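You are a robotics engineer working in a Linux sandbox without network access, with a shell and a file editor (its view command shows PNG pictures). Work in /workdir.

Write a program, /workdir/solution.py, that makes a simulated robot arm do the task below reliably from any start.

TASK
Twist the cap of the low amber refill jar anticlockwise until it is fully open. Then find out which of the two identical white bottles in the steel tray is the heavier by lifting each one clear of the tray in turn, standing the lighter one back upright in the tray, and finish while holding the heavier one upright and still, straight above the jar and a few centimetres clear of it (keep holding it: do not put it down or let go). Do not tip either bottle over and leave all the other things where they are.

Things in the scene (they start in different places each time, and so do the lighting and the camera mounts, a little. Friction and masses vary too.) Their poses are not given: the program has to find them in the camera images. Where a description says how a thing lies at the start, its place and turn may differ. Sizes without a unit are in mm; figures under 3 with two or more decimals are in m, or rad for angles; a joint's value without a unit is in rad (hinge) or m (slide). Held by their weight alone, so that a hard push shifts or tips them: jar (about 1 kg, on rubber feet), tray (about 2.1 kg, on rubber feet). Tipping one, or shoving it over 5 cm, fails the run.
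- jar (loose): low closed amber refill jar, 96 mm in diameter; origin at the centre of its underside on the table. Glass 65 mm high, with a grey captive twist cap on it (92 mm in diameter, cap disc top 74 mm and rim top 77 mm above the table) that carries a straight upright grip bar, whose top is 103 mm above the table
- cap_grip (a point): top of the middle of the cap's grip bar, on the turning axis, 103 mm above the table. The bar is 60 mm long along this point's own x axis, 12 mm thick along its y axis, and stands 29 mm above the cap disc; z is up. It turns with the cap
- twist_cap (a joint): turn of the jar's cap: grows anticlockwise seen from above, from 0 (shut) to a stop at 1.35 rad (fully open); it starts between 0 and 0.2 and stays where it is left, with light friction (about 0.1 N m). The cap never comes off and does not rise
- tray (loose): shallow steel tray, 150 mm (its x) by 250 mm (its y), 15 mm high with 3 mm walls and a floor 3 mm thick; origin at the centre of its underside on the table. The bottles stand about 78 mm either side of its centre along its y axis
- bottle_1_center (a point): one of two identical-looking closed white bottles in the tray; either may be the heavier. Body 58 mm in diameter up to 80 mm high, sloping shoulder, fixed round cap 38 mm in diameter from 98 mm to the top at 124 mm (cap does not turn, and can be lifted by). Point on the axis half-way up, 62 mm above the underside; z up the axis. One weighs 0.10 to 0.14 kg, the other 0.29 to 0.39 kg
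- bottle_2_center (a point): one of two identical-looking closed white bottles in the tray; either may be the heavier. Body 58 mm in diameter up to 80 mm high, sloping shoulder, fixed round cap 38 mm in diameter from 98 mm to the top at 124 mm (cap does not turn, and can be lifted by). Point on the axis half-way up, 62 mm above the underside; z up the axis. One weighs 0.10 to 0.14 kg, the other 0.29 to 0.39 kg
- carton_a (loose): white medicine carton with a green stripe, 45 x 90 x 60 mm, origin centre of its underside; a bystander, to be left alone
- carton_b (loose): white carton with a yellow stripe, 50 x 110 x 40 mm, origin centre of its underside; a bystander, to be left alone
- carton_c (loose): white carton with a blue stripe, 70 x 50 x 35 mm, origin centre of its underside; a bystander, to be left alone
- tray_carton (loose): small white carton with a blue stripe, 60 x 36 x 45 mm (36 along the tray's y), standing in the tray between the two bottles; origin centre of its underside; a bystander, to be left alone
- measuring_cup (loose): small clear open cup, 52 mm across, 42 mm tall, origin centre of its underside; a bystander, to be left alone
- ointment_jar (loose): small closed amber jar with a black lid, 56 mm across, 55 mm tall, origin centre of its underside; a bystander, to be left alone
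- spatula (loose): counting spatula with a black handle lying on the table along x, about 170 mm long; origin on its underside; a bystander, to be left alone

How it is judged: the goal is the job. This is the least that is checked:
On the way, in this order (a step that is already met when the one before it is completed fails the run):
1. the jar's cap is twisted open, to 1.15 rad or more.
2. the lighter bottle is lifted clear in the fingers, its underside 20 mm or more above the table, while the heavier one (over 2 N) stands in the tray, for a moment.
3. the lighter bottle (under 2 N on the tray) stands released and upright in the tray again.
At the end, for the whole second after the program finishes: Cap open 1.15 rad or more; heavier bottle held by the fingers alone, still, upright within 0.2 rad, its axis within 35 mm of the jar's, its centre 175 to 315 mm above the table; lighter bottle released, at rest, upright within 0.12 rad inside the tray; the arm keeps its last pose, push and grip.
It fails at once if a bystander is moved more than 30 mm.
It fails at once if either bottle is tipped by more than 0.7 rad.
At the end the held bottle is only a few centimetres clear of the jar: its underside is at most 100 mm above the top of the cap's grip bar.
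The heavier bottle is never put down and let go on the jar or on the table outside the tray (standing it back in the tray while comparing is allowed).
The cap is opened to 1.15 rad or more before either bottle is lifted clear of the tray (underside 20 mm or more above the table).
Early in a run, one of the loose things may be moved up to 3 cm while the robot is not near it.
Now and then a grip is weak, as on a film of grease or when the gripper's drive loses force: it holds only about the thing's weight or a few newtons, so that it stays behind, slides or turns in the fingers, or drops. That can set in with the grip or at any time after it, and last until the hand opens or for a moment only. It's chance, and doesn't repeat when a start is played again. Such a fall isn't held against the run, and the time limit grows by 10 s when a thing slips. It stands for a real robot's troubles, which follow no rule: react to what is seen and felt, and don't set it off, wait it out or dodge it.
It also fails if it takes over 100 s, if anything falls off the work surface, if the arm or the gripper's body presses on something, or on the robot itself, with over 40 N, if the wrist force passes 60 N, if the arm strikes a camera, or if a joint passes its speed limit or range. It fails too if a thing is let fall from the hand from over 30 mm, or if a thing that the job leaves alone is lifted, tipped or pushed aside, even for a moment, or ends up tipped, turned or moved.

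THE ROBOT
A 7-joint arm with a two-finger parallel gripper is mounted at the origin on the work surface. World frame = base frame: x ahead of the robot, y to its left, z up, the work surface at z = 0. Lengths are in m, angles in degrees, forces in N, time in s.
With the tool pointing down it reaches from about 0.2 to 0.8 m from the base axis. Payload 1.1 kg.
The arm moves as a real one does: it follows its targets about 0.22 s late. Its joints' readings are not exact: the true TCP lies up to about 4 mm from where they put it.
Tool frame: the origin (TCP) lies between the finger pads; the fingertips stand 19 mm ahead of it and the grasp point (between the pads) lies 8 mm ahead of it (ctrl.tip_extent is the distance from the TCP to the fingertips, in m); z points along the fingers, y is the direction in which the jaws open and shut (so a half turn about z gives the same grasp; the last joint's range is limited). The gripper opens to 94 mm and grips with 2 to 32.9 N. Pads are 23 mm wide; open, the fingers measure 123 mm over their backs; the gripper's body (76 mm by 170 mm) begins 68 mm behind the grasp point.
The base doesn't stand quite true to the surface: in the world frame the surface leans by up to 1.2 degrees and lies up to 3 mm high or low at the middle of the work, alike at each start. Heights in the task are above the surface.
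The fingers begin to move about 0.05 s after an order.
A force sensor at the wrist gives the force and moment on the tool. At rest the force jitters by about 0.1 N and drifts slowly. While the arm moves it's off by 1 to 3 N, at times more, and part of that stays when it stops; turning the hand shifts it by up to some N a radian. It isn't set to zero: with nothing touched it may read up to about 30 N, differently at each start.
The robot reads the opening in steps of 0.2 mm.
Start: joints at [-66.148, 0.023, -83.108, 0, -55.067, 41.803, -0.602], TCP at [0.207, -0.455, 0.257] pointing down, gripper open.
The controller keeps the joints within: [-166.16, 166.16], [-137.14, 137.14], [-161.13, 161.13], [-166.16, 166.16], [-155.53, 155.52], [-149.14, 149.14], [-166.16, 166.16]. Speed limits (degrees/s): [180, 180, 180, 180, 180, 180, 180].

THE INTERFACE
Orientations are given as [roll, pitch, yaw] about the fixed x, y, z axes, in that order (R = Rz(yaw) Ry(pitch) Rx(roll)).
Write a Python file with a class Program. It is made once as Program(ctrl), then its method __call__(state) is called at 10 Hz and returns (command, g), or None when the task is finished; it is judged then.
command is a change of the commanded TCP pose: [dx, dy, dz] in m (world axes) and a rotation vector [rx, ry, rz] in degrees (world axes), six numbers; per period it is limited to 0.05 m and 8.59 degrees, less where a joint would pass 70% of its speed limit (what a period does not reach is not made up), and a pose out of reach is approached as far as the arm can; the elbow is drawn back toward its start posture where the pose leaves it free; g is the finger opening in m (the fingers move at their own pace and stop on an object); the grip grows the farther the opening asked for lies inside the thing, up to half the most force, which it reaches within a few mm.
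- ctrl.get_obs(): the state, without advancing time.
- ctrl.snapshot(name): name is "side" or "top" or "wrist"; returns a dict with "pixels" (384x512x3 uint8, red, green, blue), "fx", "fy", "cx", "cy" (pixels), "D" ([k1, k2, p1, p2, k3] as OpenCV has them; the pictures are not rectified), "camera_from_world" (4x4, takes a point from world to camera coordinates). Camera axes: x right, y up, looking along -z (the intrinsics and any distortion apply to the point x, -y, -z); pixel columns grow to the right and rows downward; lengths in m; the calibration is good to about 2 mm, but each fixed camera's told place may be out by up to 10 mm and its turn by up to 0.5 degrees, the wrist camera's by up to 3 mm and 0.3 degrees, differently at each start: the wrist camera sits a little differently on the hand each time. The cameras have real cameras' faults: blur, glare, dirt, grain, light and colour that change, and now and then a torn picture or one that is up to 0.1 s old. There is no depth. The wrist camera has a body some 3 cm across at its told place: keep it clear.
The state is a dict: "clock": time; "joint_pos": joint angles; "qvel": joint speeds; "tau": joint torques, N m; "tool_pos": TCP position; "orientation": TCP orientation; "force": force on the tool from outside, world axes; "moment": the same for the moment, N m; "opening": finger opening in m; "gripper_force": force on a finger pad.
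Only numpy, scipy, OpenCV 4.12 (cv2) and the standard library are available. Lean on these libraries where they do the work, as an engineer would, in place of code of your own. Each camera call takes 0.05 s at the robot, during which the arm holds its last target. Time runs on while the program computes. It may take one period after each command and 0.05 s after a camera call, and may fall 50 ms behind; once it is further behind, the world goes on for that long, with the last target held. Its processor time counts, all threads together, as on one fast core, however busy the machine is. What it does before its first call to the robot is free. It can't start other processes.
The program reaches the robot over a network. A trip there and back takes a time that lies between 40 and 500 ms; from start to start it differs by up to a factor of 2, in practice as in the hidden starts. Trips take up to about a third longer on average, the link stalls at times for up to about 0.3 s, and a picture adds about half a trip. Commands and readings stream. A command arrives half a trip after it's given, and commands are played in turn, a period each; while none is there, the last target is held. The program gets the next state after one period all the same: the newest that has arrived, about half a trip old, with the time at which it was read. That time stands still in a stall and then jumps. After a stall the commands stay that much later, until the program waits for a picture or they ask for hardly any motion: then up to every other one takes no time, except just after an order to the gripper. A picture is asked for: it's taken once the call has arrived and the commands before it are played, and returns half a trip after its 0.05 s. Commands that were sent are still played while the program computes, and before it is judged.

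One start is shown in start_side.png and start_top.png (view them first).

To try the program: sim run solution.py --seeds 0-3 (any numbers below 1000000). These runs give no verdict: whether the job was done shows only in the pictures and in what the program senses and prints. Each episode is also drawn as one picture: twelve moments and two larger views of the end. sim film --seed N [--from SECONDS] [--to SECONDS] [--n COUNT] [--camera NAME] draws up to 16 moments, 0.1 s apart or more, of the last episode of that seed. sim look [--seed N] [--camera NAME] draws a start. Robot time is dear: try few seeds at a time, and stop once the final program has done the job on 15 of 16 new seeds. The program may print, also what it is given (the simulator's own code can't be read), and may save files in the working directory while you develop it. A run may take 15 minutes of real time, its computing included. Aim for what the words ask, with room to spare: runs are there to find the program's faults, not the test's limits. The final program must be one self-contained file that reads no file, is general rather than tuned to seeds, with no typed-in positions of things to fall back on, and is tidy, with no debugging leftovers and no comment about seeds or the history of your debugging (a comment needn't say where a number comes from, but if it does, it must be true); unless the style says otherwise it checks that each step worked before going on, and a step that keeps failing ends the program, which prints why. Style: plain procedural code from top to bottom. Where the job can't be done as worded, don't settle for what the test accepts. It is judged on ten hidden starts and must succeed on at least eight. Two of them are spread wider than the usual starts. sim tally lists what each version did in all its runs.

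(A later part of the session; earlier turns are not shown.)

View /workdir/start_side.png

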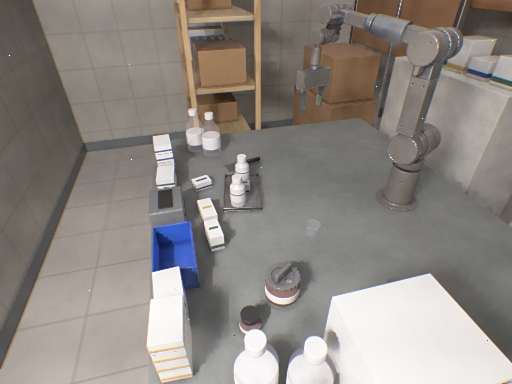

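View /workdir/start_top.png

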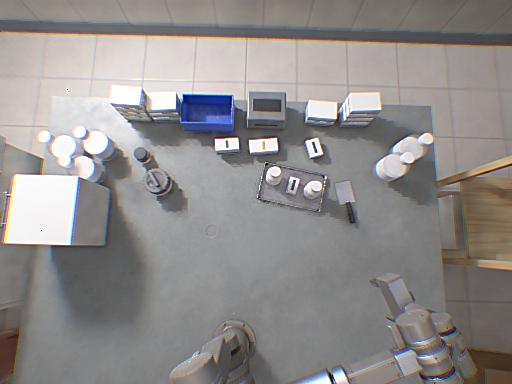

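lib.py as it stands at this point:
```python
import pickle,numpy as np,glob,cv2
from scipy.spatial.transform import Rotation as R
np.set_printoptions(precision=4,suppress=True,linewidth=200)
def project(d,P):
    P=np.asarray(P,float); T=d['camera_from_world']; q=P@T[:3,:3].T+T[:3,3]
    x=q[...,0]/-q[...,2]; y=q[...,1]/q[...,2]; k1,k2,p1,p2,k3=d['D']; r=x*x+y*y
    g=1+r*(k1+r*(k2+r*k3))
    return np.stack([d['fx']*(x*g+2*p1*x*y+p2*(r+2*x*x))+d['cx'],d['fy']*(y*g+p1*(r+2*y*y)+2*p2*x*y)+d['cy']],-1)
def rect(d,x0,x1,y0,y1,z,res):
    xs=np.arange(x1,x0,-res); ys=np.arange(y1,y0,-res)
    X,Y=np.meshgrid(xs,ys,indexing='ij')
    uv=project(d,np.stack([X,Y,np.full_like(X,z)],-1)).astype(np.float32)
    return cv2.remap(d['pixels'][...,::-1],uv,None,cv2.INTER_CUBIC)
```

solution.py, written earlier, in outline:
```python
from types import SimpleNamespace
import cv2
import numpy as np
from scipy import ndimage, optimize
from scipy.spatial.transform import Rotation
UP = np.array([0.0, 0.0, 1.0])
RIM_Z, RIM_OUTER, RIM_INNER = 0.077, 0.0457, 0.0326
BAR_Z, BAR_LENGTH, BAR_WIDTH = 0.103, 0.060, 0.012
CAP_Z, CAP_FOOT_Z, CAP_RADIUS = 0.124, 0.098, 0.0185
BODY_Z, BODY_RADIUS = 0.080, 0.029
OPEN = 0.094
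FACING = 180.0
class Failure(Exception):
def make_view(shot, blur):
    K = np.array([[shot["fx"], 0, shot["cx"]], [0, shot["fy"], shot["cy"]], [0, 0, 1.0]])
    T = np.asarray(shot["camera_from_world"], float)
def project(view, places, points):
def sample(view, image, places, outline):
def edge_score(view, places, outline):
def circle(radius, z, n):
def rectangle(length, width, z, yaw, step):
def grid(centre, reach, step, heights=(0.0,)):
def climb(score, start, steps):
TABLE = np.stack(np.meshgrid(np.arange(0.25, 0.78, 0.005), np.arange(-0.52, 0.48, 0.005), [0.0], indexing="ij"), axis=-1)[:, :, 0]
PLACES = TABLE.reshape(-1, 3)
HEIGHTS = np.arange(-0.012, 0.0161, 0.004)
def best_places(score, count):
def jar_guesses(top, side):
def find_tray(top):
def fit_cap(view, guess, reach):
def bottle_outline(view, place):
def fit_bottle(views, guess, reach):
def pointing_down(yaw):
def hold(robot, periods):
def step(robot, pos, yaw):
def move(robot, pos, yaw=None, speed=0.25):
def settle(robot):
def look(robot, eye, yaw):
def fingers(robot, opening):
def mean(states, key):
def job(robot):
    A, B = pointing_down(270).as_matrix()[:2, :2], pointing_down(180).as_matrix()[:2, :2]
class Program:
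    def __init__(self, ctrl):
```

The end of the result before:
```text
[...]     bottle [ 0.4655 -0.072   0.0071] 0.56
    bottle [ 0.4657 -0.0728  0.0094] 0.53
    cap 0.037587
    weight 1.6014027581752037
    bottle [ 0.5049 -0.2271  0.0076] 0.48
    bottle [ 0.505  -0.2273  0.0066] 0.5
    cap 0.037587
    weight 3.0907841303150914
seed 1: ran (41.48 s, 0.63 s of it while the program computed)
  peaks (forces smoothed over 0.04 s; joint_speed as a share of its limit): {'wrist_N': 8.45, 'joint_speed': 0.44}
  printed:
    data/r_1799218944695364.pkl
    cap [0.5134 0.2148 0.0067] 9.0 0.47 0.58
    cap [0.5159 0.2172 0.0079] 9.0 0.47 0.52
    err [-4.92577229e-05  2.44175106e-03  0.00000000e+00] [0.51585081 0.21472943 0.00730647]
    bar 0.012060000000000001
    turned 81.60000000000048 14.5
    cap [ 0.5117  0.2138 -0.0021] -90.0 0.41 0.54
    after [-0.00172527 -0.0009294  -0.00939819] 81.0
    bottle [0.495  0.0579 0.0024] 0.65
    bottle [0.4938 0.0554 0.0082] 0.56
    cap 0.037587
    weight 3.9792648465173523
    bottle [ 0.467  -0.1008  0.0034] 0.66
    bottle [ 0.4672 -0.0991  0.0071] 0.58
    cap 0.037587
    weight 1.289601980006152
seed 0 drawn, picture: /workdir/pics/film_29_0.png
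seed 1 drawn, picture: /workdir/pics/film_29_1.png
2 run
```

```bash
cd /workdir; cat > pl.py <<'E'
from lib import *
import sys
f=sys.argv[1]; t0,t1=float(sys.argv[2]),float(sys.argv[3])
log,pics=pickle.load(open(f,'rb'))
for st,r,p,yaw in log:
    if t0<=st['clock']<=t1: print('%.2f'%st['clock'],(st['tool_pos']*1000).round(1),'cz %.1f cy %.1f y %.1f'%(p[2]*1000,yaw,st['orientation'][2]%360),st['force'].round(1),st['moment'].round(3),'o %.1f gf %.1f g'%(st['opening']*1000,st['gripper_force']),None if r is None else r[1])
E
python3 pl.py data/r_1799218944695402.pkl 9 17.6; echo; python3 pl.py data/r_1799218944695364.pkl 9.5 16
```

View /workdir/pics/film_29_0.png

```text
9.07 [451.4 197.6 111.9] cz 110.7 cy 159.0 y 159.0 [-1.9  3.7 -7.6] [ 0.185  0.028 -0.033] o 45.0 gf 0.0 g 0.0
9.18 [451.3 197.6 111.7] cz 110.7 cy 159.0 y 159.0 [-1.9  3.8 -7.6] [ 0.188  0.021 -0.037] o 45.0 gf 0.0 g 0.0
9.28 [451.3 197.6 111.6] cz 110.7 cy 159.0 y 159.0 [-1.9  3.9 -7.6] [ 0.187  0.026 -0.04 ] o 36.8 gf 0.0 g 0.0
9.38 [451.3 197.6 111.6] cz 110.7 cy 159.0 y 159.0 [-1.8  3.9 -7.6] [ 0.191  0.025 -0.041] o 17.9 gf 0.0 g 0.0
9.45 [451.2 197.5 111.6] cz 110.7 cy 159.0 y 159.0 [-2.2  3.  -7.3] [ 0.122  0.076 -0.07 ] o 12.1 gf 16.3 g 0.0
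9.57 [451.2 197.5 111.6] cz 110.7 cy 160.2 y 159.0 [-2.1  3.  -7.2] [ 0.109  0.074 -0.067] o 12.1 gf 16.3 g 0.0
9.68 [451.2 197.6 111.6] cz 110.7 cy 163.4 y 159.0 [-2.2  2.9 -7.2] [ 0.108  0.074 -0.072] o 12.1 gf 16.3 g 0.0
9.78 [451.2 197.6 111.6] cz 110.7 cy 168.4 y 159.0 [-2.2  2.9 -7.1] [ 0.106  0.069 -0.071] o 12.1 gf 16.3 g 0.0
9.88 [451.2 197.5 111.6] cz 110.7 cy 174.6 y 159.6 [-2.3  3.  -7.1] [ 0.087  0.065 -0.127] o 12.1 gf 16.3 g 0.0
9.97 [451.2 197.5 111.6] cz 110.7 cy 181.6 y 161.5 [-3.1  2.8 -7.2] [ 0.048  0.081 -0.128] o 12.1 gf 16.3 g 0.0
10.07 [451.2 197.5 111.6] cz 110.7 cy 189.0 y 164.9 [-2.7  2.7 -7.1] [-0.007  0.087 -0.138] o 12.1 gf 16.3 g 0.0
10.18 [451.3 197.6 111.6] cz 110.7 cy 196.4 y 169.6 [-2.9  3.2 -7.4] [ 0.15   0.036 -0.133] o 12.1 gf 16.3 g 0.0
10.28 [451.3 197.6 111.6] cz 110.7 cy 203.4 y 175.5 [-3.8  1.7 -7.5] [ 0.149  0.045 -0.143] o 12.1 gf 16.3 g 0.0
10.38 [451.3 197.6 111.6] cz 110.7 cy 209.6 y 182.2 [-3.4  1.4 -7.9] [ 0.186  0.07  -0.133] o 12.1 gf 16.4 g 0.0
10.47 [451.3 197.6 111.6] cz 110.7 cy 214.6 y 189.2 [-3.2  1.3 -7.3] [ 0.188  0.07  -0.135] o 12.1 gf 16.4 g 0.0
10.57 [451.3 197.6 111.6] cz 110.7 cy 217.8 y 196.3 [-3.9  0.3 -7.2] [ 0.188  0.077 -0.135] o 12.1 gf 16.4 g 0.0
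10.68 [451.3 197.6 111.6] cz 110.7 cy 219.0 y 202.9 [-4.  -0.6 -6.5] [ 0.148  0.137 -0.141] o 12.1 gf 16.4 g 0.0
10.78 [451.4 197.6 111.6] cz 110.7 cy 219.6 y 208.7 [-4.7 -1.1 -7.4] [ 0.18   0.091 -0.132] o 12.1 gf 16.4 g 0.0
10.88 [451.5 197.7 111.6] cz 110.7 cy 220.2 y 213.2 [-4.  -1.2 -8. ] [ 0.203  0.057 -0.127] o 12.1 gf 16.4 g 0.0
10.97 [451.5 197.7 111.6] cz 110.7 cy 220.8 y 216.2 [-3.5 -1.5 -8. ] [ 0.186  0.017 -0.136] o 12.1 gf 16.4 g 0.0
11.07 [451.5 197.7 111.6] cz 110.7 cy 221.4 y 218.0 [-3.7 -1.4 -8.4] [ 0.182  0.04  -0.128] o 12.1 gf 16.4 g 0.0
11.18 [451.5 197.7 111.6] cz 110.7 cy 222.0 y 219.2 [-4.  -1.5 -8.2] [ 0.172  0.025 -0.134] o 12.1 gf 16.4 g 0.0
11.28 [451.5 197.7 111.6] cz 110.7 cy 222.6 y 220.0 [-3.9 -1.7 -7.8] [ 0.172  0.019 -0.138] o 12.1 gf 16.4 g 0.0
11.38 [451.5 197.7 111.6] cz 110.7 cy 223.2 y 220.7 [-3.6 -2.  -8. ] [ 0.172  0.024 -0.13 ] o 12.1 gf 16.4 g 0.0
11.47 [451.6 197.7 111.6] cz 110.7 cy 223.8 y 221.3 [-3.6 -1.9 -8.3] [ 0.16   0.022 -0.129] o 12.1 gf 16.4 g 0.0
11.57 [451.6 197.7 111.6] cz 110.7 cy 224.4 y 222.0 [-3.5 -1.9 -7.8] [ 0.166  0.011 -0.129] o 12.1 gf 16.4 g 0.0
11.68 [451.6 197.7 111.6] cz 110.7 cy 225.0 y 222.6 [-3.5 -2.3 -7.7] [ 0.155  0.011 -0.128] o 12.1 gf 16.4 g 0.0
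11.78 [451.6 197.7 111.6] cz 110.7 cy 225.6 y 223.2 [-3.3 -2.2 -7.6] [ 0.152  0.01  -0.131] o 12.1 gf 16.4 g 0.0
11.88 [451.6 197.7 111.6] cz 110.7 cy 226.2 y 223.8 [-3.5 -2.3 -8. ] [ 0.144 -0.    -0.127] o 12.1 gf 16.4 g 0.0
11.97 [451.6 197.7 111.6] cz 110.7 cy 226.8 y 224.4 [-3.1 -2.4 -7.9] [ 0.145 -0.008 -0.132] o 12.1 gf 16.4 g 0.0
12.07 [451.6 197.7 111.6] cz 110.7 cy 227.4 y 225.0 [-3.2 -2.1 -7.9] [ 0.143 -0.013 -0.126] o 11.9 gf 16.4 g 0.0
12.18 [451.6 197.7 111.6] cz 110.7 cy 228.0 y 225.6 [-3.1 -2.4 -7.9] [ 0.14  -0.018 -0.121] o 11.9 gf 16.4 g 0.0
12.28 [451.6 197.7 111.6] cz 110.7 cy 228.6 y 226.2 [-3.3 -2.2 -7.8] [ 0.139 -0.012 -0.127] o 11.9 gf 16.4 g 0.0
12.38 [451.6 197.7 111.6] cz 110.7 cy 229.2 y 226.8 [-3.4 -2.3 -7.9] [ 0.129 -0.004 -0.127] o 11.9 gf 16.4 g 0.0
12.47 [451.5 197.7 111.6] cz 110.7 cy 229.8 y 227.4 [-3.  -2.  -7.8] [ 0.181 -0.096 -0.13 ] o 11.9 gf 16.4 g 0.0
12.57 [451.5 197.7 111.6] cz 110.7 cy 230.4 y 228.0 [-2.6 -2.  -7.9] [ 0.18  -0.113 -0.128] o 11.9 gf 16.4 g 0.0
12.68 [451.5 197.7 111.6] cz 110.7 cy 231.0 y 228.6 [-2.7 -2.4 -8.1] [ 0.18  -0.12  -0.134] o 11.9 gf 16.4 g 0.0
12.78 [451.5 197.7 111.6] cz 110.7 cy 231.6 y 229.2 [-2.3 -1.9 -8.3] [ 0.254 -0.195 -0.127] o 11.9 gf 16.4 g 0.0
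12.88 [451.5 197.7 111.6] cz 110.7 cy 232.2 y 229.8 [-2.3 -2.  -8.1] [ 0.242 -0.198 -0.133] o 11.9 gf 16.4 g 0.0
12.97 [451.5 197.7 111.6] cz 110.7 cy 232.8 y 230.4 [-1.9 -2.3 -7.9] [ 0.241 -0.207 -0.129] o 11.9 gf 16.4 g 0.0
13.07 [451.5 197.7 111.6] cz 110.7 cy 233.4 y 231.0 [-1.6 -1.9 -8.1] [ 0.284 -0.256 -0.127] o 11.9 gf 16.4 g 0.0
13.18 [451.5 197.7 111.6] cz 110.7 cy 234.0 y 231.6 [-1.8 -2.  -8. ] [ 0.286 -0.258 -0.131] o 11.9 gf 16.4 g 0.0
13.28 [451.5 197.7 111.6] cz 110.7 cy 234.6 y 232.2 [-1.9 -2.  -8.5] [ 0.277 -0.264 -0.131] o 11.9 gf 16.4 g 0.0
13.38 [451.5 197.7 111.6] cz 110.7 cy 235.2 y 232.8 [-1.8 -2.1 -8.2] [ 0.27  -0.27  -0.137] o 11.9 gf 16.4 g 0.0
13.47 [451.5 197.7 111.6] cz 110.7 cy 235.8 y 233.4 [-2.1 -2.2 -7.8] [ 0.262 -0.25  -0.127] o 11.9 gf 16.4 g 0.0
13.57 [451.5 197.7 111.6] cz 110.7 cy 236.4 y 234.0 [-1.7 -2.4 -8.1] [ 0.254 -0.259 -0.13 ] o 11.9 gf 16.4 g 0.0
13.68 [451.5 197.7 111.6] cz 110.7 cy 237.0 y 234.6 [-1.6 -2.4 -7.8] [ 0.254 -0.261 -0.134] o 11.9 gf 16.4 g 0.0
13.78 [451.5 197.7 111.6] cz 110.7 cy 237.6 y 235.2 [-1.7 -2.6 -7.7] [ 0.255 -0.274 -0.13 ] o 11.9 gf 16.4 g 0.0
13.88 [451.4 197.6 111.7] cz 110.7 cy 238.2 y 235.8 [-1.7 -2.3 -7.8] [ 0.293 -0.325 -0.132] o 11.9 gf 16.4 g 0.0
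13.97 [451.4 197.6 111.6] cz 110.7 cy 238.8 y 236.4 [-2.2 -2.1 -6.8] [ 0.321 -0.25  -0.151] o 11.9 gf 16.4 g 0.0
14.07 [451.4 197.6 111.5] cz 110.7 cy 239.4 y 237.0 [-1.6 -2.3 -3.4] [ 0.283 -0.206 -0.191] o 11.9 gf 16.5 g 0.0
14.18 [451.3 197.6 111.5] cz 110.7 cy 240.0 y 237.6 [-2.2 -2.1 -3.5] [ 0.33  -0.154 -0.195] o 11.9 gf 16.5 g 0.0
14.28 [451.2 197.6 111.5] cz 110.7 cy 240.6 y 238.2 [-2.5 -2.7 -3.2] [ 0.294 -0.063 -0.213] o 11.9 gf 16.5 g 0.0
14.38 [451.2 197.6 111.5] cz 110.7 cy 241.2 y 238.8 [-2.9 -3.1 -2.7] [ 0.235  0.016 -0.212] o 11.9 gf 16.5 g 0.0
14.47 [451.2 197.5 111.5] cz 110.7 cy 241.8 y 239.4 [-3.2 -3.2 -2.5] [ 0.193  0.08  -0.202] o 11.9 gf 16.5 g 0.0
14.57 [451.1 197.5 111.5] cz 110.7 cy 242.4 y 240.0 [-3.4 -3.5 -2.3] [ 0.179  0.11  -0.211] o 11.9 gf 16.5 g 0.0
14.68 [451.1 197.5 111.5] cz 110.7 cy 243.0 y 240.6 [-3.3 -3.4 -2.5] [ 0.168  0.114 -0.205] o 11.9 gf 16.5 g 0.0
14.78 [451.1 197.5 111.5] cz 110.7 cy 243.6 y 241.2 [-3.2 -3.6 -2.2] [ 0.162  0.121 -0.197] o 11.9 gf 16.5 g 0.0
14.88 [451.1 197.5 111.5] cz 110.7 cy 244.2 y 241.8 [-3.3 -3.8 -2.6] [ 0.159  0.109 -0.201] o 11.9 gf 16.5 g 0.0
14.97 [451.1 197.5 111.5] cz 110.7 cy 244.8 y 242.4 [-3.4 -3.5 -2.4] [ 0.164  0.109 -0.204] o 11.9 gf 16.5 g 0.0
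15.07 [451.1 197.5 111.5] cz 110.7 cy 245.4 y 243.0 [-3.3 -3.5 -2.3] [ 0.16   0.105 -0.201] o 11.9 gf 16.5 g 0.0
15.18 [451.1 197.5 111.5] cz 110.7 cy 246.0 y 243.6 [-3.3 -3.6 -2.3] [ 0.166  0.095 -0.205] o 11.9 gf 16.5 g 0.0
15.28 [451.2 197.5 111.5] cz 110.7 cy 246.6 y 244.2 [-3.  -3.8 -2.5] [ 0.162  0.094 -0.203] o 11.9 gf 16.5 g 0.0
15.38 [451.1 197.5 111.5] cz 110.7 cy 247.2 y 244.8 [-2.9 -4.  -2.4] [ 0.168  0.094 -0.212] o 11.9 gf 16.5 g 0.0
15.47 [451.1 197.5 111.5] cz 110.7 cy 247.8 y 245.4 [-3.  -3.9 -2.5] [ 0.173  0.102 -0.198] o 11.9 gf 16.5 g 0.0
15.57 [451.1 197.5 111.5] cz 110.7 cy 248.4 y 246.0 [-2.9 -4.1 -2.5] [ 0.122  0.11  -0.199] o 11.9 gf 16.5 g 0.0
15.68 [451.1 197.5 111.5] cz 110.7 cy 249.0 y 246.6 [-2.6 -4.  -2.5] [ 0.133  0.125 -0.205] o 11.9 gf 16.5 g 0.0
15.78 [451.1 197.5 111.5] cz 110.7 cy 249.0 y 247.2 [-2.9 -3.9 -2.5] [ 0.131  0.122 -0.208] o 11.9 gf 16.5 g 0.0
15.88 [451.1 197.5 111.5] cz 110.7 cy 249.0 y 247.8 [-3.  -4.1 -2.4] [ 0.133  0.13  -0.204] o 11.9 gf 16.5 g 0.0
15.97 [451.1 197.5 111.5] cz 110.7 cy 249.0 y 248.4 [-3.1 -3.8 -2.5] [ 0.13   0.127 -0.211] o 11.9 gf 16.5 g 0.0
16.07 [451.1 197.5 111.5] cz 110.7 cy 249.0 y 248.7 [-3.  -4.1 -2.3] [ 0.131  0.123 -0.206] o 11.9 gf 16.5 g 0.0
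16.18 [451.1 197.5 111.5] cz 110.7 cy 249.0 y 248.9 [-3.1 -4.1 -2.3] [ 0.135  0.117 -0.206] o 11.9 gf 16.5 g 0.0
16.27 [451.1 197.5 111.5] cz 110.7 cy 249.0 y 249.0 [-3.  -4.1 -2.4] [ 0.13   0.126 -0.202] o 11.9 gf 16.5 g 0.0
16.37 [451.1 197.5 111.5] cz 110.7 cy 249.0 y 249.0 [-3.  -4.2 -2.3] [ 0.134  0.123 -0.208] o 11.9 gf 16.5 g 0.045
16.40 [451.1 197.5 111.5] cz 110.7 cy 249.0 y 249.0 [-3.2 -4.2 -2.4] [ 0.132  0.126 -0.207] o 11.9 gf 16.5 g 0.045
16.57 [451.1 197.5 111.5] cz 110.7 cy 249.0 y 249.0 [-3.1 -4.1 -2.4] [ 0.127  0.129 -0.213] o 11.9 gf 16.5 g 0.045
16.68 [450.6 197.3 111. ] cz 110.7 cy 249.0 y 249.1 [-3.3 -4.1 -7.5] [-0.121  0.159 -0.054] o 24.5 gf 0.0 g 0.045
16.77 [450.5 197.3 110.9] cz 110.7 cy 249.0 y 249.1 [-3.5 -4.1 -7.6] [-0.116  0.175 -0.052] o 41.2 gf 0.0 g 0.045
16.88 [450.5 197.3 110.9] cz 110.7 cy 249.0 y 249.1 [-3.4 -4.  -7.7] [-0.112  0.174 -0.057] o 44.6 gf 0.0 g 0.045
16.98 [450.5 197.3 110.9] cz 113.7 cy 249.0 y 249.1 [-3.4 -4.1 -7.7] [-0.114  0.172 -0.054] o 45.0 gf 0.0 g 0.045
17.07 [450.5 197.3 110.9] cz 121.1 cy 249.0 y 249.1 [-3.5 -3.9 -7.7] [-0.113  0.178 -0.055] o 45.0 gf 0.0 g 0.045
17.18 [450.5 197.3 110.9] cz 130.7 cy 249.0 y 249.1 [-3.4 -4.  -7.6] [-0.108  0.171 -0.051] o 45.0 gf 0.0 g 0.045
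17.27 [450.5 197.3 110.9] cz 140.4 cy 249.0 y 249.0 [-3.4 -4.  -7.7] [-0.108  0.168 -0.051] o 45.0 gf 0.0 g 0.045
17.38 [449.7 196.9 110.8] cz 147.8 cy 249.0 y 249.0 [-3.3 -4.3 -8. ] [-0.11   0.171 -0.051] o 45.0 gf 0.0 g 0.045
17.48 [446.9 195.7 111.8] cz 150.7 cy 249.0 y 249.0 [-3.2 -3.8 -9. ] [-0.126  0.198 -0.05 ] o 45.0 gf 0.0 g 0.045
17.57 [447.8 196.1 120.6] cz 152.2 cy 249.0 y 249.0 [-3.8 -3.3 -8.9] [-0.106  0.169 -0.054] o 45.0 gf 0.0 g 0.094

9.50 [516.1 214.4 110.2] cz 109.3 cy 189.0 y 189.0 [ 2.   0.2 -1.9] [-0.009 -0.035 -0.007] o 17.9 gf 0.0 g 0.0
9.60 [516.1 214.5 110.2] cz 109.3 cy 189.0 y 189.0 [ 1.2  2.1 -1.5] [0.512 0.154 0.024] o 12.1 gf 16.4 g 0.0
9.69 [516.1 214.5 110.2] cz 109.3 cy 190.2 y 189.0 [ 1.2  2.1 -1.6] [0.484 0.14  0.02 ] o 12.1 gf 16.4 g 0.0
9.80 [516.1 214.5 110.2] cz 109.3 cy 193.4 y 189.0 [ 1.1  2.  -1.6] [0.483 0.144 0.028] o 12.1 gf 16.4 g 0.0
9.90 [516.1 214.5 110.2] cz 109.3 cy 198.4 y 189.1 [ 1.1  2.  -1.7] [ 0.496  0.126 -0.032] o 12.1 gf 16.4 g 0.0
10.00 [516.1 214.5 110.2] cz 109.3 cy 204.6 y 189.8 [ 1.4  2.4 -1.9] [ 0.529  0.104 -0.09 ] o 12.1 gf 16.4 g 0.0
10.10 [516.1 214.6 110.2] cz 109.3 cy 211.6 y 191.8 [ 1.3  2.7 -1.6] [ 0.579  0.188 -0.107] o 12.1 gf 16.4 g 0.0
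10.20 [516.2 214.6 110.2] cz 109.3 cy 219.0 y 195.3 [ 0.9  2.6 -0.8] [ 0.518  0.146 -0.11 ] o 12.1 gf 16.4 g 0.0
10.30 [516.2 214.5 110.2] cz 109.3 cy 226.4 y 200.2 [ 2.1  1.5 -1.6] [ 0.453  0.073 -0.115] o 12.1 gf 16.4 g 0.0
10.40 [516.2 214.5 110.2] cz 109.3 cy 233.4 y 206.1 [ 1.2  2.4 -2.1] [ 0.463  0.063 -0.121] o 12.1 gf 16.4 g 0.0
10.50 [516.2 214.5 110.2] cz 109.3 cy 239.6 y 212.8 [ 1.2  2.4 -2.2] [ 0.438  0.045 -0.127] o 12.1 gf 16.4 g 0.0
10.60 [516.4 214.5 110.2] cz 109.3 cy 244.6 y 219.9 [ 2.1  1.6 -2.1] [ 0.215 -0.101 -0.123] o 12.1 gf 16.4 g 0.0
10.70 [516.6 214.7 110.2] cz 109.3 cy 247.8 y 226.9 [ 0.9  2.4 -1.9] [ 0.388 -0.171 -0.137] o 12.1 gf 16.4 g 0.0
10.80 [516.6 214.7 110.2] cz 109.3 cy 249.0 y 233.5 [-0.9  4.6 -2.5] [ 0.571  0.009 -0.127] o 12.1 gf 16.4 g 0.0
10.90 [516.5 214.7 110.2] cz 109.3 cy 249.6 y 239.2 [-1.4  4.9 -1.3] [ 0.715  0.178 -0.129] o 12.1 gf 16.4 g 0.0
11.00 [516.6 214.7 110.2] cz 109.3 cy 250.2 y 243.6 [-0.   2.7 -2.1] [ 0.475 -0.113 -0.126] o 12.1 gf 16.4 g 0.0
11.09 [516.6 214.7 110.2] cz 109.3 cy 250.8 y 246.2 [-0.9  3.  -2. ] [ 0.514 -0.037 -0.122] o 12.1 gf 16.4 g 0.0
11.20 [516.6 214.7 110.2] cz 109.3 cy 251.4 y 248.2 [-1.   3.7 -1.9] [ 0.539  0.017 -0.121] o 12.1 gf 16.4 g 0.0
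11.30 [516.5 214.7 110.2] cz 109.3 cy 252.0 y 249.3 [-1.4  3.8 -2. ] [ 0.55   0.053 -0.121] o 12.1 gf 16.4 g 0.0
11.40 [516.5 214.7 110.2] cz 109.3 cy 252.6 y 250.1 [-1.1  3.7 -2.2] [ 0.567  0.081 -0.121] o 12.1 gf 16.4 g 0.0
11.49 [516.5 214.7 110.2] cz 109.3 cy 253.2 y 250.8 [-1.4  3.6 -2.1] [ 0.582  0.109 -0.117] o 12.1 gf 16.4 g 0.0
11.60 [516.5 214.7 110.2] cz 109.3 cy 253.8 y 251.4 [-1.9  3.9 -1.9] [ 0.592  0.126 -0.125] o 12.1 gf 16.4 g 0.0
11.70 [516.5 214.7 110.2] cz 109.3 cy 254.4 y 252.1 [-2.   3.7 -2.1] [ 0.601  0.152 -0.126] o 12.1 gf 16.4 g 0.0
11.80 [516.5 214.7 110.2] cz 109.3 cy 255.0 y 252.7 [-1.9  3.7 -1.2] [ 0.534  0.167 -0.129] o 12.1 gf 16.4 g 0.0
11.90 [516.5 214.7 110.1] cz 109.3 cy 255.6 y 253.3 [-2.1  3.9  3.3] [ 0.544  0.18  -0.131] o 11.9 gf 16.4 g 0.0
12.00 [516.5 214.7 110.1] cz 109.3 cy 256.2 y 253.9 [-0.9  3.8  2.6] [ 0.629  0.036 -0.127] o 11.9 gf 16.4 g 0.0
12.10 [516.5 214.7 110.1] cz 109.3 cy 256.8 y 254.5 [-1.1  4.4  2.6] [ 0.638  0.048 -0.123] o 11.9 gf 16.4 g 0.0
12.20 [516.4 214.7 110.1] cz 109.3 cy 257.4 y 255.1 [-0.6  4.9  2.8] [ 0.715 -0.091 -0.128] o 11.9 gf 16.4 g 0.0
12.30 [516.4 214.6 110.1] cz 109.3 cy 258.0 y 255.7 [-0.6  4.7  3.2] [ 0.664 -0.066 -0.11 ] o 11.9 gf 16.4 g 0.0
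12.40 [516.4 214.6 110.1] cz 109.3 cy 258.6 y 256.3 [-0.   4.7  3.1] [ 0.747 -0.212 -0.131] o 11.9 gf 16.4 g 0.0
12.50 [516.4 214.6 110.1] cz 109.3 cy 259.2 y 256.9 [-0.4  5.   3.2] [ 0.753 -0.187 -0.125] o 11.9 gf 16.4 g 0.0
12.60 [516.3 214.6 110.1] cz 109.3 cy 259.8 y 257.5 [0.5 5.3 3.1] [ 0.769 -0.328 -0.121] o 11.9 gf 16.4 g 0.0
12.70 [516.3 214.6 110.1] cz 109.3 cy 260.4 y 258.1 [0.2 5.2 3.4] [ 0.783 -0.307 -0.125] o 11.9 gf 16.4 g 0.0
12.80 [516.3 214.6 110.1] cz 109.3 cy 261.0 y 258.7 [0.6 5.4 3. ] [ 0.819 -0.355 -0.126] o 11.9 gf 16.4 g 0.0
12.90 [516.3 214.6 110.1] cz 109.3 cy 261.6 y 259.3 [1.2 5.6 3. ] [ 0.804 -0.393 -0.12 ] o 11.9 gf 16.4 g 0.0
13.00 [516.3 214.6 110.1] cz 109.3 cy 262.2 y 259.9 [0.7 5.1 3.2] [ 0.807 -0.379 -0.127] o 11.9 gf 16.4 g 0.0
13.10 [516.2 214.6 110.1] cz 109.3 cy 262.8 y 260.5 [1.1 6.  3.1] [ 0.884 -0.49  -0.124] o 11.9 gf 16.4 g 0.0
13.20 [516.2 214.6 110.1] cz 109.3 cy 263.4 y 261.1 [1.  5.8 3.3] [ 0.904 -0.479 -0.126] o 11.9 gf 16.4 g 0.0
13.30 [516.2 214.6 110.1] cz 109.3 cy 264.0 y 261.7 [1.1 6.2 3.2] [ 0.909 -0.463 -0.131] o 11.9 gf 16.4 g 0.0
13.40 [516.2 214.6 110.1] cz 109.3 cy 264.6 y 262.3 [1.4 6.  3.4] [ 0.938 -0.565 -0.12 ] o 11.9 gf 16.4 g 0.0
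13.50 [516.2 214.6 110.1] cz 109.3 cy 265.2 y 262.9 [1.2 6.2 3.4] [ 0.946 -0.551 -0.121] o 11.9 gf 16.4 g 0.0
13.60 [516.2 214.6 110.1] cz 109.3 cy 265.8 y 263.5 [1.3 6.  3.3] [ 0.957 -0.554 -0.123] o 11.9 gf 16.4 g 0.0
13.70 [516.1 214.6 110.1] cz 109.3 cy 266.4 y 264.1 [1.1 6.  3.1] [ 0.915 -0.507 -0.131] o 11.9 gf 16.4 g 0.0
13.80 [516.1 214.6 110.1] cz 109.3 cy 267.0 y 264.7 [1.2 5.9 3.3] [ 0.922 -0.497 -0.126] o 11.9 gf 16.4 g 0.0
13.90 [516.1 214.6 110.1] cz 109.3 cy 267.6 y 265.3 [1.1 6.1 3.3] [ 0.933 -0.491 -0.13 ] o 11.9 gf 16.4 g 0.0
14.00 [516.1 214.6 110.1] cz 109.3 cy 268.2 y 265.9 [0.9 6.  3.4] [ 0.939 -0.49  -0.129] o 11.9 gf 16.4 g 0.0
14.10 [516.1 214.6 110.1] cz 109.3 cy 268.8 y 266.5 [0.6 6.3 3.6] [ 0.951 -0.471 -0.129] o 11.9 gf 16.4 g 0.0
14.20 [516.1 214.6 110.1] cz 109.3 cy 269.4 y 267.1 [0.8 6.2 3.7] [ 0.956 -0.458 -0.136] o 11.9 gf 16.4 g 0.0
14.30 [516.1 214.6 110.1] cz 109.3 cy 270.0 y 267.7 [0.6 6.2 3.5] [ 0.96  -0.445 -0.133] o 11.9 gf 16.4 g 0.0
14.40 [516.1 214.6 110.1] cz 109.3 cy 270.6 y 268.3 [0.4 6.3 3.6] [ 0.975 -0.426 -0.13 ] o 11.9 gf 16.4 g 0.0
14.50 [516.1 214.5 110.1] cz 109.3 cy 270.6 y 268.8 [0.  6.3 3.2] [ 0.923 -0.428 -0.232] o 11.9 gf 16.5 g 0.0
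14.59 [515.9 214.4 110.1] cz 109.3 cy 270.6 y 269.4 [0.3 5.4 4.3] [ 0.806 -0.458 -0.257] o 11.9 gf 16.5 g 0.0
14.70 [515.8 214.4 110.1] cz 109.3 cy 270.6 y 269.9 [0.4 4.5 5.3] [ 0.653 -0.444 -0.271] o 11.9 gf 16.5 g 0.0
14.80 [515.7 214.3 110.1] cz 109.3 cy 270.6 y 270.3 [0.1 4.2 5.7] [ 0.599 -0.428 -0.282] o 11.9 gf 16.5 g 0.0
14.90 [515.7 214.3 110.1] cz 109.3 cy 270.6 y 270.4 [0.  4.1 5.9] [ 0.569 -0.426 -0.285] o 11.9 gf 16.5 g 0.0
15.00 [515.7 214.3 110.1] cz 109.3 cy 270.6 y 270.5 [0.  3.9 6.1] [ 0.553 -0.419 -0.285] o 11.9 gf 16.5 g 0.0
15.10 [515.7 214.3 110.1] cz 109.3 cy 270.6 y 270.5 [-0.   3.8  6.1] [ 0.559 -0.422 -0.292] o 11.9 gf 16.5 g 0.045
15.20 [515.7 214.3 110.1] cz 109.3 cy 270.6 y 270.5 [0.  3.9 6. ] [ 0.558 -0.421 -0.295] o 11.9 gf 16.5 g 0.045
15.30 [513.4 213.  109. ] cz 109.3 cy 270.6 y 270.7 [-3.1  2.6 -2.3] [ 0.012  0.034 -0.048] o 20.3 gf 0.0 g 0.045
15.40 [513.2 212.9 108.3] cz 109.3 cy 270.6 y 270.7 [-2.1  2.5 -1.8] [ 0.029 -0.011 -0.046] o 38.4 gf 0.0 g 0.045
15.50 [513.1 212.9 108.2] cz 109.3 cy 270.6 y 270.7 [-2.3  2.4 -2. ] [ 0.022 -0.009 -0.046] o 44.2 gf 0.0 g 0.045
15.60 [513.1 212.9 108.2] cz 109.3 cy 270.6 y 270.7 [-2.3  2.4 -2. ] [ 0.029 -0.008 -0.049] o 44.8 gf 0.0 g 0.045
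15.70 [513.5 213.1 108.2] cz 112.3 cy 270.6 y 270.7 [-2.4  2.2 -2.2] [ 0.032 -0.009 -0.05 ] o 45.0 gf 0.0 g 0.045
15.79 [514.2 213.3 108.3] cz 119.7 cy 270.6 y 270.7 [-2.3  2.6 -2.2] [ 0.032 -0.007 -0.052] o 45.0 gf 0.0 g 0.045
15.90 [514.6 213.5 108.4] cz 129.3 cy 270.6 y 270.7 [-2.4  2.4 -2. ] [ 0.03   0.    -0.052] o 45.0 gf 0.0 g 0.045
16.00 [514.6 213.5 108.4] cz 138.9 cy 270.6 y 270.7 [-2.5  2.4 -2.1] [ 0.031 -0.001 -0.051] o 45.0 gf 0.0 g 0.045
```

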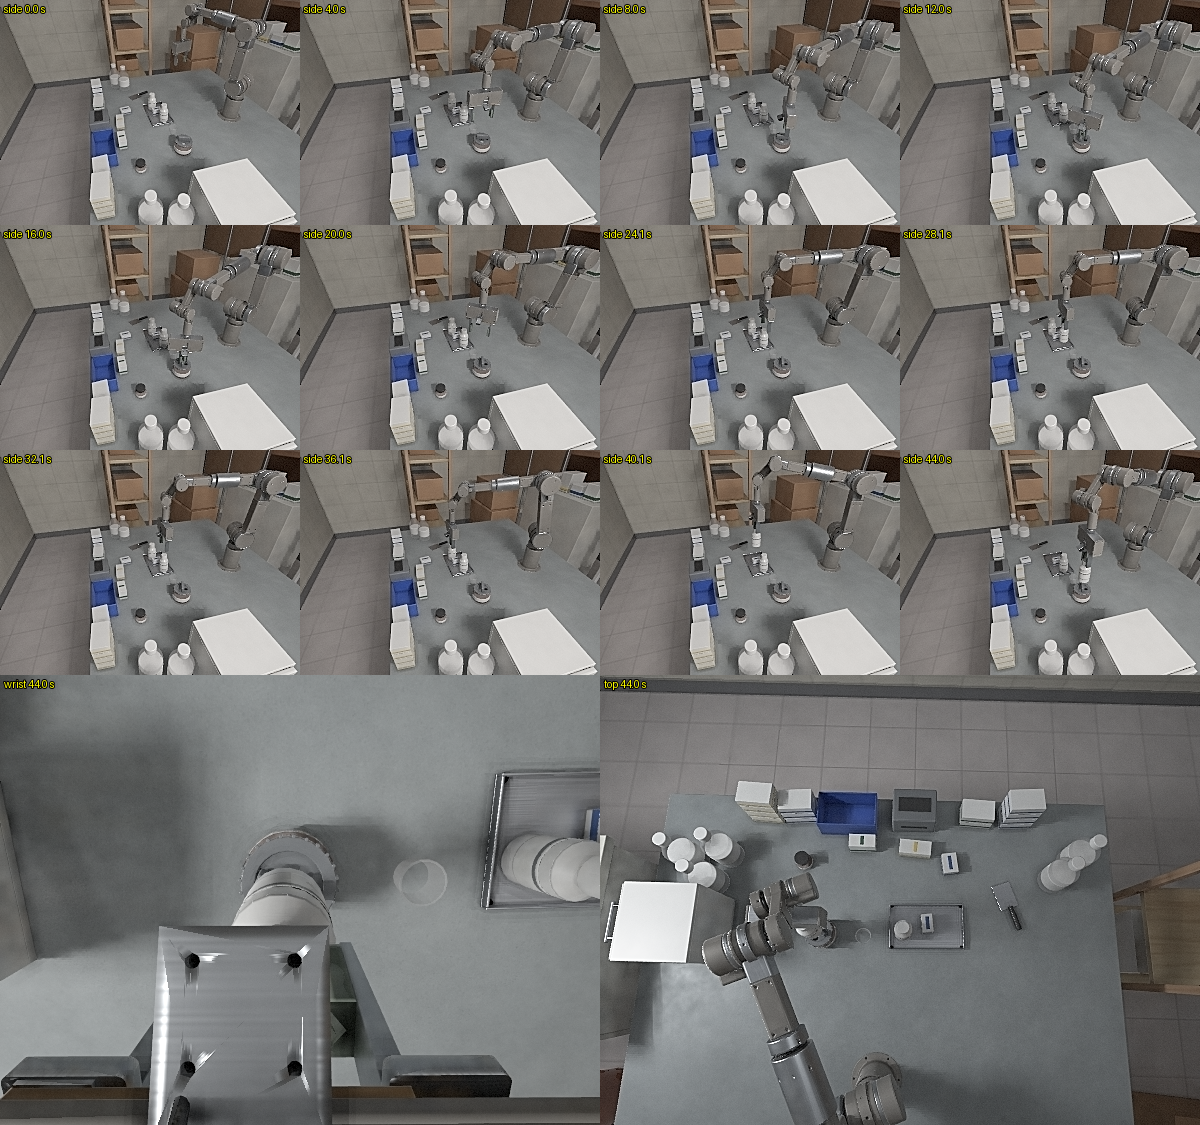

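```bash
cd /workdir; cat > t6.py <<'E'
from lib import *
from solution import *
import solution as S
def signed(view,place,r,z):
    a=sample(view,view.grey,place,circle(r+.0006,z,120))[0]; b=sample(view,view.grey,place,circle(r-.0006,z,120))[0]
    d=(a-b); return (d/(abs(d)+4)).mean()
for f in sorted(glob.glob('data/[wr]_*.pkl')):
    log,pics=pickle.load(open(f,'rb'))
    top=make_view(pics[0][1],0.8); side=make_view(pics[1][1],0.8)
    p=jar_guesses(top,side)[0]
    for i in ((6,7) if 'w_' in f else (3,4,5)):
        w=make_view(pics[i][1],1.0); q,_=fit_cap(w,p,0.05)
        ray=(q+RIM_Z*UP-w.eye); ray/=ray[2]
        zs=np.arange(-.008,.0201,.002)
        P=[q+ray*(z-q[2]) for z in zs]
        print('  in ',np.array([edge_score(w,x,circle(RIM_INNER,RIM_Z,120))[0] for x in P]).round(2))
        print('  out',np.array([edge_score(w,x,circle(RIM_OUTER,RIM_Z,120))[0] for x in P]).round(2))
        print('  sgn',np.array([signed(w,x,RIM_INNER,RIM_Z) for x in P]).round(2))
rows=[]
for f in sorted(glob.glob('data/r_*.pkl')):
    log,pics=pickle.load(open(f,'rb'))
    rows.append(np.hstack([cv2.resize(pics[i][1]['pixels'][120:260,170:330,::-1],None,fx=2.4,fy=2.4,interpolation=cv2.INTER_CUBIC) for i in (8,9,11,12,13)]))
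cv2.imwrite('m1.png',np.vstack(rows))
E
python3 t6.py
```

View /workdir/m1.png

```text
cap [0.5134 0.2148 0.0067] 9.0 0.47 0.58
  in  [0.28 0.3  0.33 0.38 0.44 0.52 0.58 0.61 0.61 0.6  0.56 0.51 0.43 0.34 0.25]
  out [0.07 0.09 0.1  0.13 0.17 0.19 0.19 0.18 0.15 0.13 0.12 0.1  0.09 0.08 0.07]
  sgn [-0.18 -0.04  0.14  0.31  0.48  0.59  0.68  0.72  0.74  0.75  0.74  0.7   0.6   0.48  0.34]
cap [0.5159 0.2172 0.0079] 9.0 0.47 0.52
  in  [0.25 0.29 0.33 0.37 0.41 0.47 0.55 0.61 0.65 0.64 0.61 0.55 0.45 0.34 0.22]
  out [0.09 0.12 0.12 0.12 0.13 0.15 0.15 0.15 0.13 0.1  0.08 0.08 0.09 0.08 0.07]
  sgn [-0.12 -0.04  0.07  0.2   0.37  0.52  0.58  0.6   0.6   0.59  0.56  0.51  0.43  0.33  0.23]
cap [ 0.5117  0.2138 -0.0021] -90.0 0.41 0.53
  in  [0.39 0.45 0.51 0.54 0.53 0.5  0.45 0.43 0.45 0.47 0.47 0.46 0.45 0.43 0.41]
  out [0.11 0.14 0.15 0.14 0.11 0.09 0.09 0.08 0.06 0.06 0.1  0.12 0.12 0.1  0.07]
  sgn [-0.14 -0.09 -0.07 -0.05 -0.04 -0.02  0.08  0.27  0.49  0.54  0.54  0.54  0.55  0.56  0.56]
cap [0.4515 0.1979 0.0094] -23.0 0.59 0.75
  in  [0.28 0.3  0.35 0.43 0.52 0.6  0.66 0.7  0.72 0.72 0.7  0.66 0.61 0.53 0.44]
  out [0.14 0.16 0.16 0.15 0.15 0.19 0.25 0.31 0.33 0.33 0.29 0.23 0.17 0.14 0.13]
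  sgn [-0.23 -0.09  0.09  0.27  0.45  0.56  0.62  0.64  0.66  0.67  0.68  0.67  0.63  0.57  0.47]
cap [0.451  0.1974 0.0084] -21.0 0.61 0.7
  in  [0.29 0.3  0.34 0.41 0.5  0.6  0.69 0.74 0.76 0.76 0.73 0.68 0.59 0.47 0.34]
  out [0.12 0.15 0.19 0.19 0.18 0.19 0.25 0.29 0.3  0.28 0.21 0.15 0.11 0.09 0.09]
  sgn [-0.31 -0.2   0.03  0.25  0.42  0.6   0.66  0.68  0.69  0.69  0.67  0.64  0.58  0.48  0.4 ]
cap [0.4512 0.1987 0.0089] -111.0 0.59 0.66
  in  [0.32 0.33 0.36 0.39 0.43 0.5  0.6  0.68 0.73 0.74 0.71 0.66 0.57 0.45 0.33]
  out [0.16 0.21 0.23 0.21 0.18 0.2  0.26 0.3  0.31 0.28 0.21 0.14 0.11 0.09 0.1 ]
  sgn [-0.36 -0.22 -0.05  0.05  0.2   0.48  0.6   0.63  0.64  0.64  0.62  0.6   0.54  0.44  0.3 ]
cap [0.4514 0.1973 0.0082] -23.0 0.6 0.72
  in  [0.3  0.3  0.29 0.3  0.38 0.52 0.63 0.7  0.74 0.73 0.71 0.65 0.57 0.46 0.33]
  out [0.1  0.16 0.2  0.22 0.21 0.22 0.25 0.28 0.3  0.26 0.2  0.15 0.11 0.12 0.13]
  sgn [-0.37 -0.32 -0.2   0.03  0.36  0.58  0.65  0.68  0.68  0.68  0.67  0.63  0.56  0.46  0.36]
cap [0.4516 0.1977 0.0091] -23.0 0.58 0.72
  in  [0.25 0.26 0.27 0.31 0.4  0.5  0.59 0.66 0.69 0.69 0.66 0.61 0.54 0.46 0.36]
  out [0.09 0.14 0.17 0.18 0.17 0.19 0.23 0.28 0.33 0.31 0.27 0.21 0.14 0.13 0.13]
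  sgn [-0.34 -0.27 -0.12  0.11  0.32  0.53  0.61  0.65  0.65  0.66  0.65  0.61  0.55  0.47  0.38]
cap [0.516  0.2168 0.0064] 9.0 0.44 0.54
  in  [0.28 0.3  0.33 0.36 0.41 0.48 0.55 0.59 0.6  0.57 0.51 0.42 0.32 0.22 0.13]
  out [0.06 0.09 0.12 0.14 0.17 0.18 0.16 0.12 0.11 0.12 0.13 0.13 0.1  0.07 0.05]
  sgn [-0.25 -0.12  0.02  0.22  0.45  0.6   0.7   0.74  0.75  0.75  0.71  0.64  0.51  0.37  0.24]
cap [0.5132 0.2151 0.0095] 9.0 0.46 0.48
  in  [0.28 0.3  0.33 0.36 0.4  0.47 0.55 0.6  0.62 0.62 0.59 0.5  0.38 0.24 0.13]
  out [0.07 0.08 0.08 0.11 0.16 0.18 0.16 0.12 0.12 0.13 0.13 0.1  0.07 0.05 0.04]
  sgn [-0.24 -0.12 -0.02  0.13  0.33  0.55  0.66  0.72  0.77  0.78  0.76  0.7   0.6   0.44  0.27]
cap [0.5633 0.3492 0.0107] -6.0 0.5 0.56
  in  [0.24 0.25 0.24 0.24 0.26 0.32 0.4  0.5  0.57 0.61 0.61 0.57 0.49 0.4  0.3 ]
  out [0.   0.03 0.08 0.13 0.15 0.16 0.17 0.2  0.23 0.23 0.22 0.17 0.12 0.1  0.09]
  sgn [-0.33 -0.33 -0.28 -0.16  0.01  0.19  0.41  0.56  0.6   0.61  0.61  0.59  0.53  0.44  0.35]
cap [0.5606 0.3515 0.0109] -6.0 0.48 0.57
  in  [0.25 0.25 0.25 0.24 0.26 0.31 0.37 0.46 0.53 0.58 0.59 0.56 0.49 0.4  0.3 ]
  out [0.05 0.07 0.09 0.12 0.15 0.17 0.18 0.2  0.25 0.26 0.24 0.19 0.14 0.12 0.11]
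  sgn [-0.43 -0.45 -0.45 -0.32 -0.13  0.09  0.34  0.51  0.59  0.63  0.63  0.61  0.59  0.51  0.36]
cap [0.4683 0.1535 0.0059] -25.0 0.51 0.54
  in  [0.21 0.26 0.34 0.43 0.52 0.59 0.63 0.65 0.64 0.61 0.55 0.48 0.39 0.3  0.21]
  out [0.14 0.17 0.21 0.22 0.22 0.23 0.25 0.24 0.23 0.2  0.17 0.15 0.14 0.14 0.13]
  sgn [-0.08  0.13  0.29  0.45  0.57  0.63  0.66  0.67  0.67  0.67  0.66  0.61  0.53  0.45  0.37]
cap [0.4707 0.1539 0.0057] -25.0 0.52 0.52
  in  [0.23 0.25 0.33 0.44 0.55 0.62 0.66 0.67 0.66 0.63 0.58 0.5  0.4  0.3  0.21]
  out [0.13 0.16 0.19 0.19 0.2  0.23 0.24 0.23 0.21 0.19 0.16 0.13 0.12 0.11 0.11]
  sgn [-0.22  0.04  0.31  0.49  0.6   0.65  0.67  0.68  0.69  0.69  0.67  0.62  0.54  0.44  0.36]
cap [0.5465 0.3366 0.0103] -24.0 0.54 0.62
  in  [0.11 0.12 0.14 0.19 0.26 0.36 0.46 0.55 0.61 0.63 0.62 0.59 0.52 0.42 0.31]
  out [0.1  0.1  0.1  0.11 0.14 0.2  0.25 0.29 0.34 0.38 0.35 0.3  0.24 0.18 0.13]
  sgn [-0.32 -0.31 -0.21 -0.04  0.15  0.38  0.51  0.59  0.62  0.64  0.64  0.62  0.59  0.53  0.41]
cap [0.5464 0.3402 0.0102] -24.0 0.53 0.61
  in  [0.12 0.13 0.15 0.21 0.29 0.39 0.49 0.57 0.61 0.63 0.62 0.58 0.52 0.43 0.32]
  out [0.11 0.11 0.12 0.14 0.17 0.21 0.24 0.27 0.32 0.34 0.33 0.29 0.24 0.19 0.16]
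  sgn [-0.27 -0.24 -0.12  0.05  0.26  0.42  0.53  0.59  0.61  0.62  0.62  0.61  0.57  0.51  0.39]
cap [0.6792 0.0679 0.0034] -12.0 0.48 0.65
  in  [0.26 0.33 0.43 0.52 0.57 0.6  0.61 0.59 0.56 0.5  0.42 0.34 0.26 0.19 0.14]
  out [0.11 0.11 0.14 0.18 0.21 0.22 0.22 0.21 0.18 0.15 0.14 0.13 0.12 0.1  0.08]
  sgn [0.07 0.34 0.5  0.58 0.62 0.65 0.65 0.65 0.64 0.6  0.53 0.45 0.37 0.3  0.27]
cap [0.677  0.0654 0.0038] -12.0 0.52 0.65
  in  [0.25 0.34 0.46 0.55 0.61 0.64 0.65 0.64 0.6  0.55 0.48 0.41 0.33 0.24 0.17]
  out [0.11 0.13 0.15 0.17 0.21 0.25 0.26 0.25 0.24 0.2  0.17 0.15 0.13 0.12 0.1 ]
  sgn [0.09 0.37 0.51 0.58 0.63 0.65 0.66 0.66 0.66 0.63 0.55 0.47 0.37 0.3  0.25]
```

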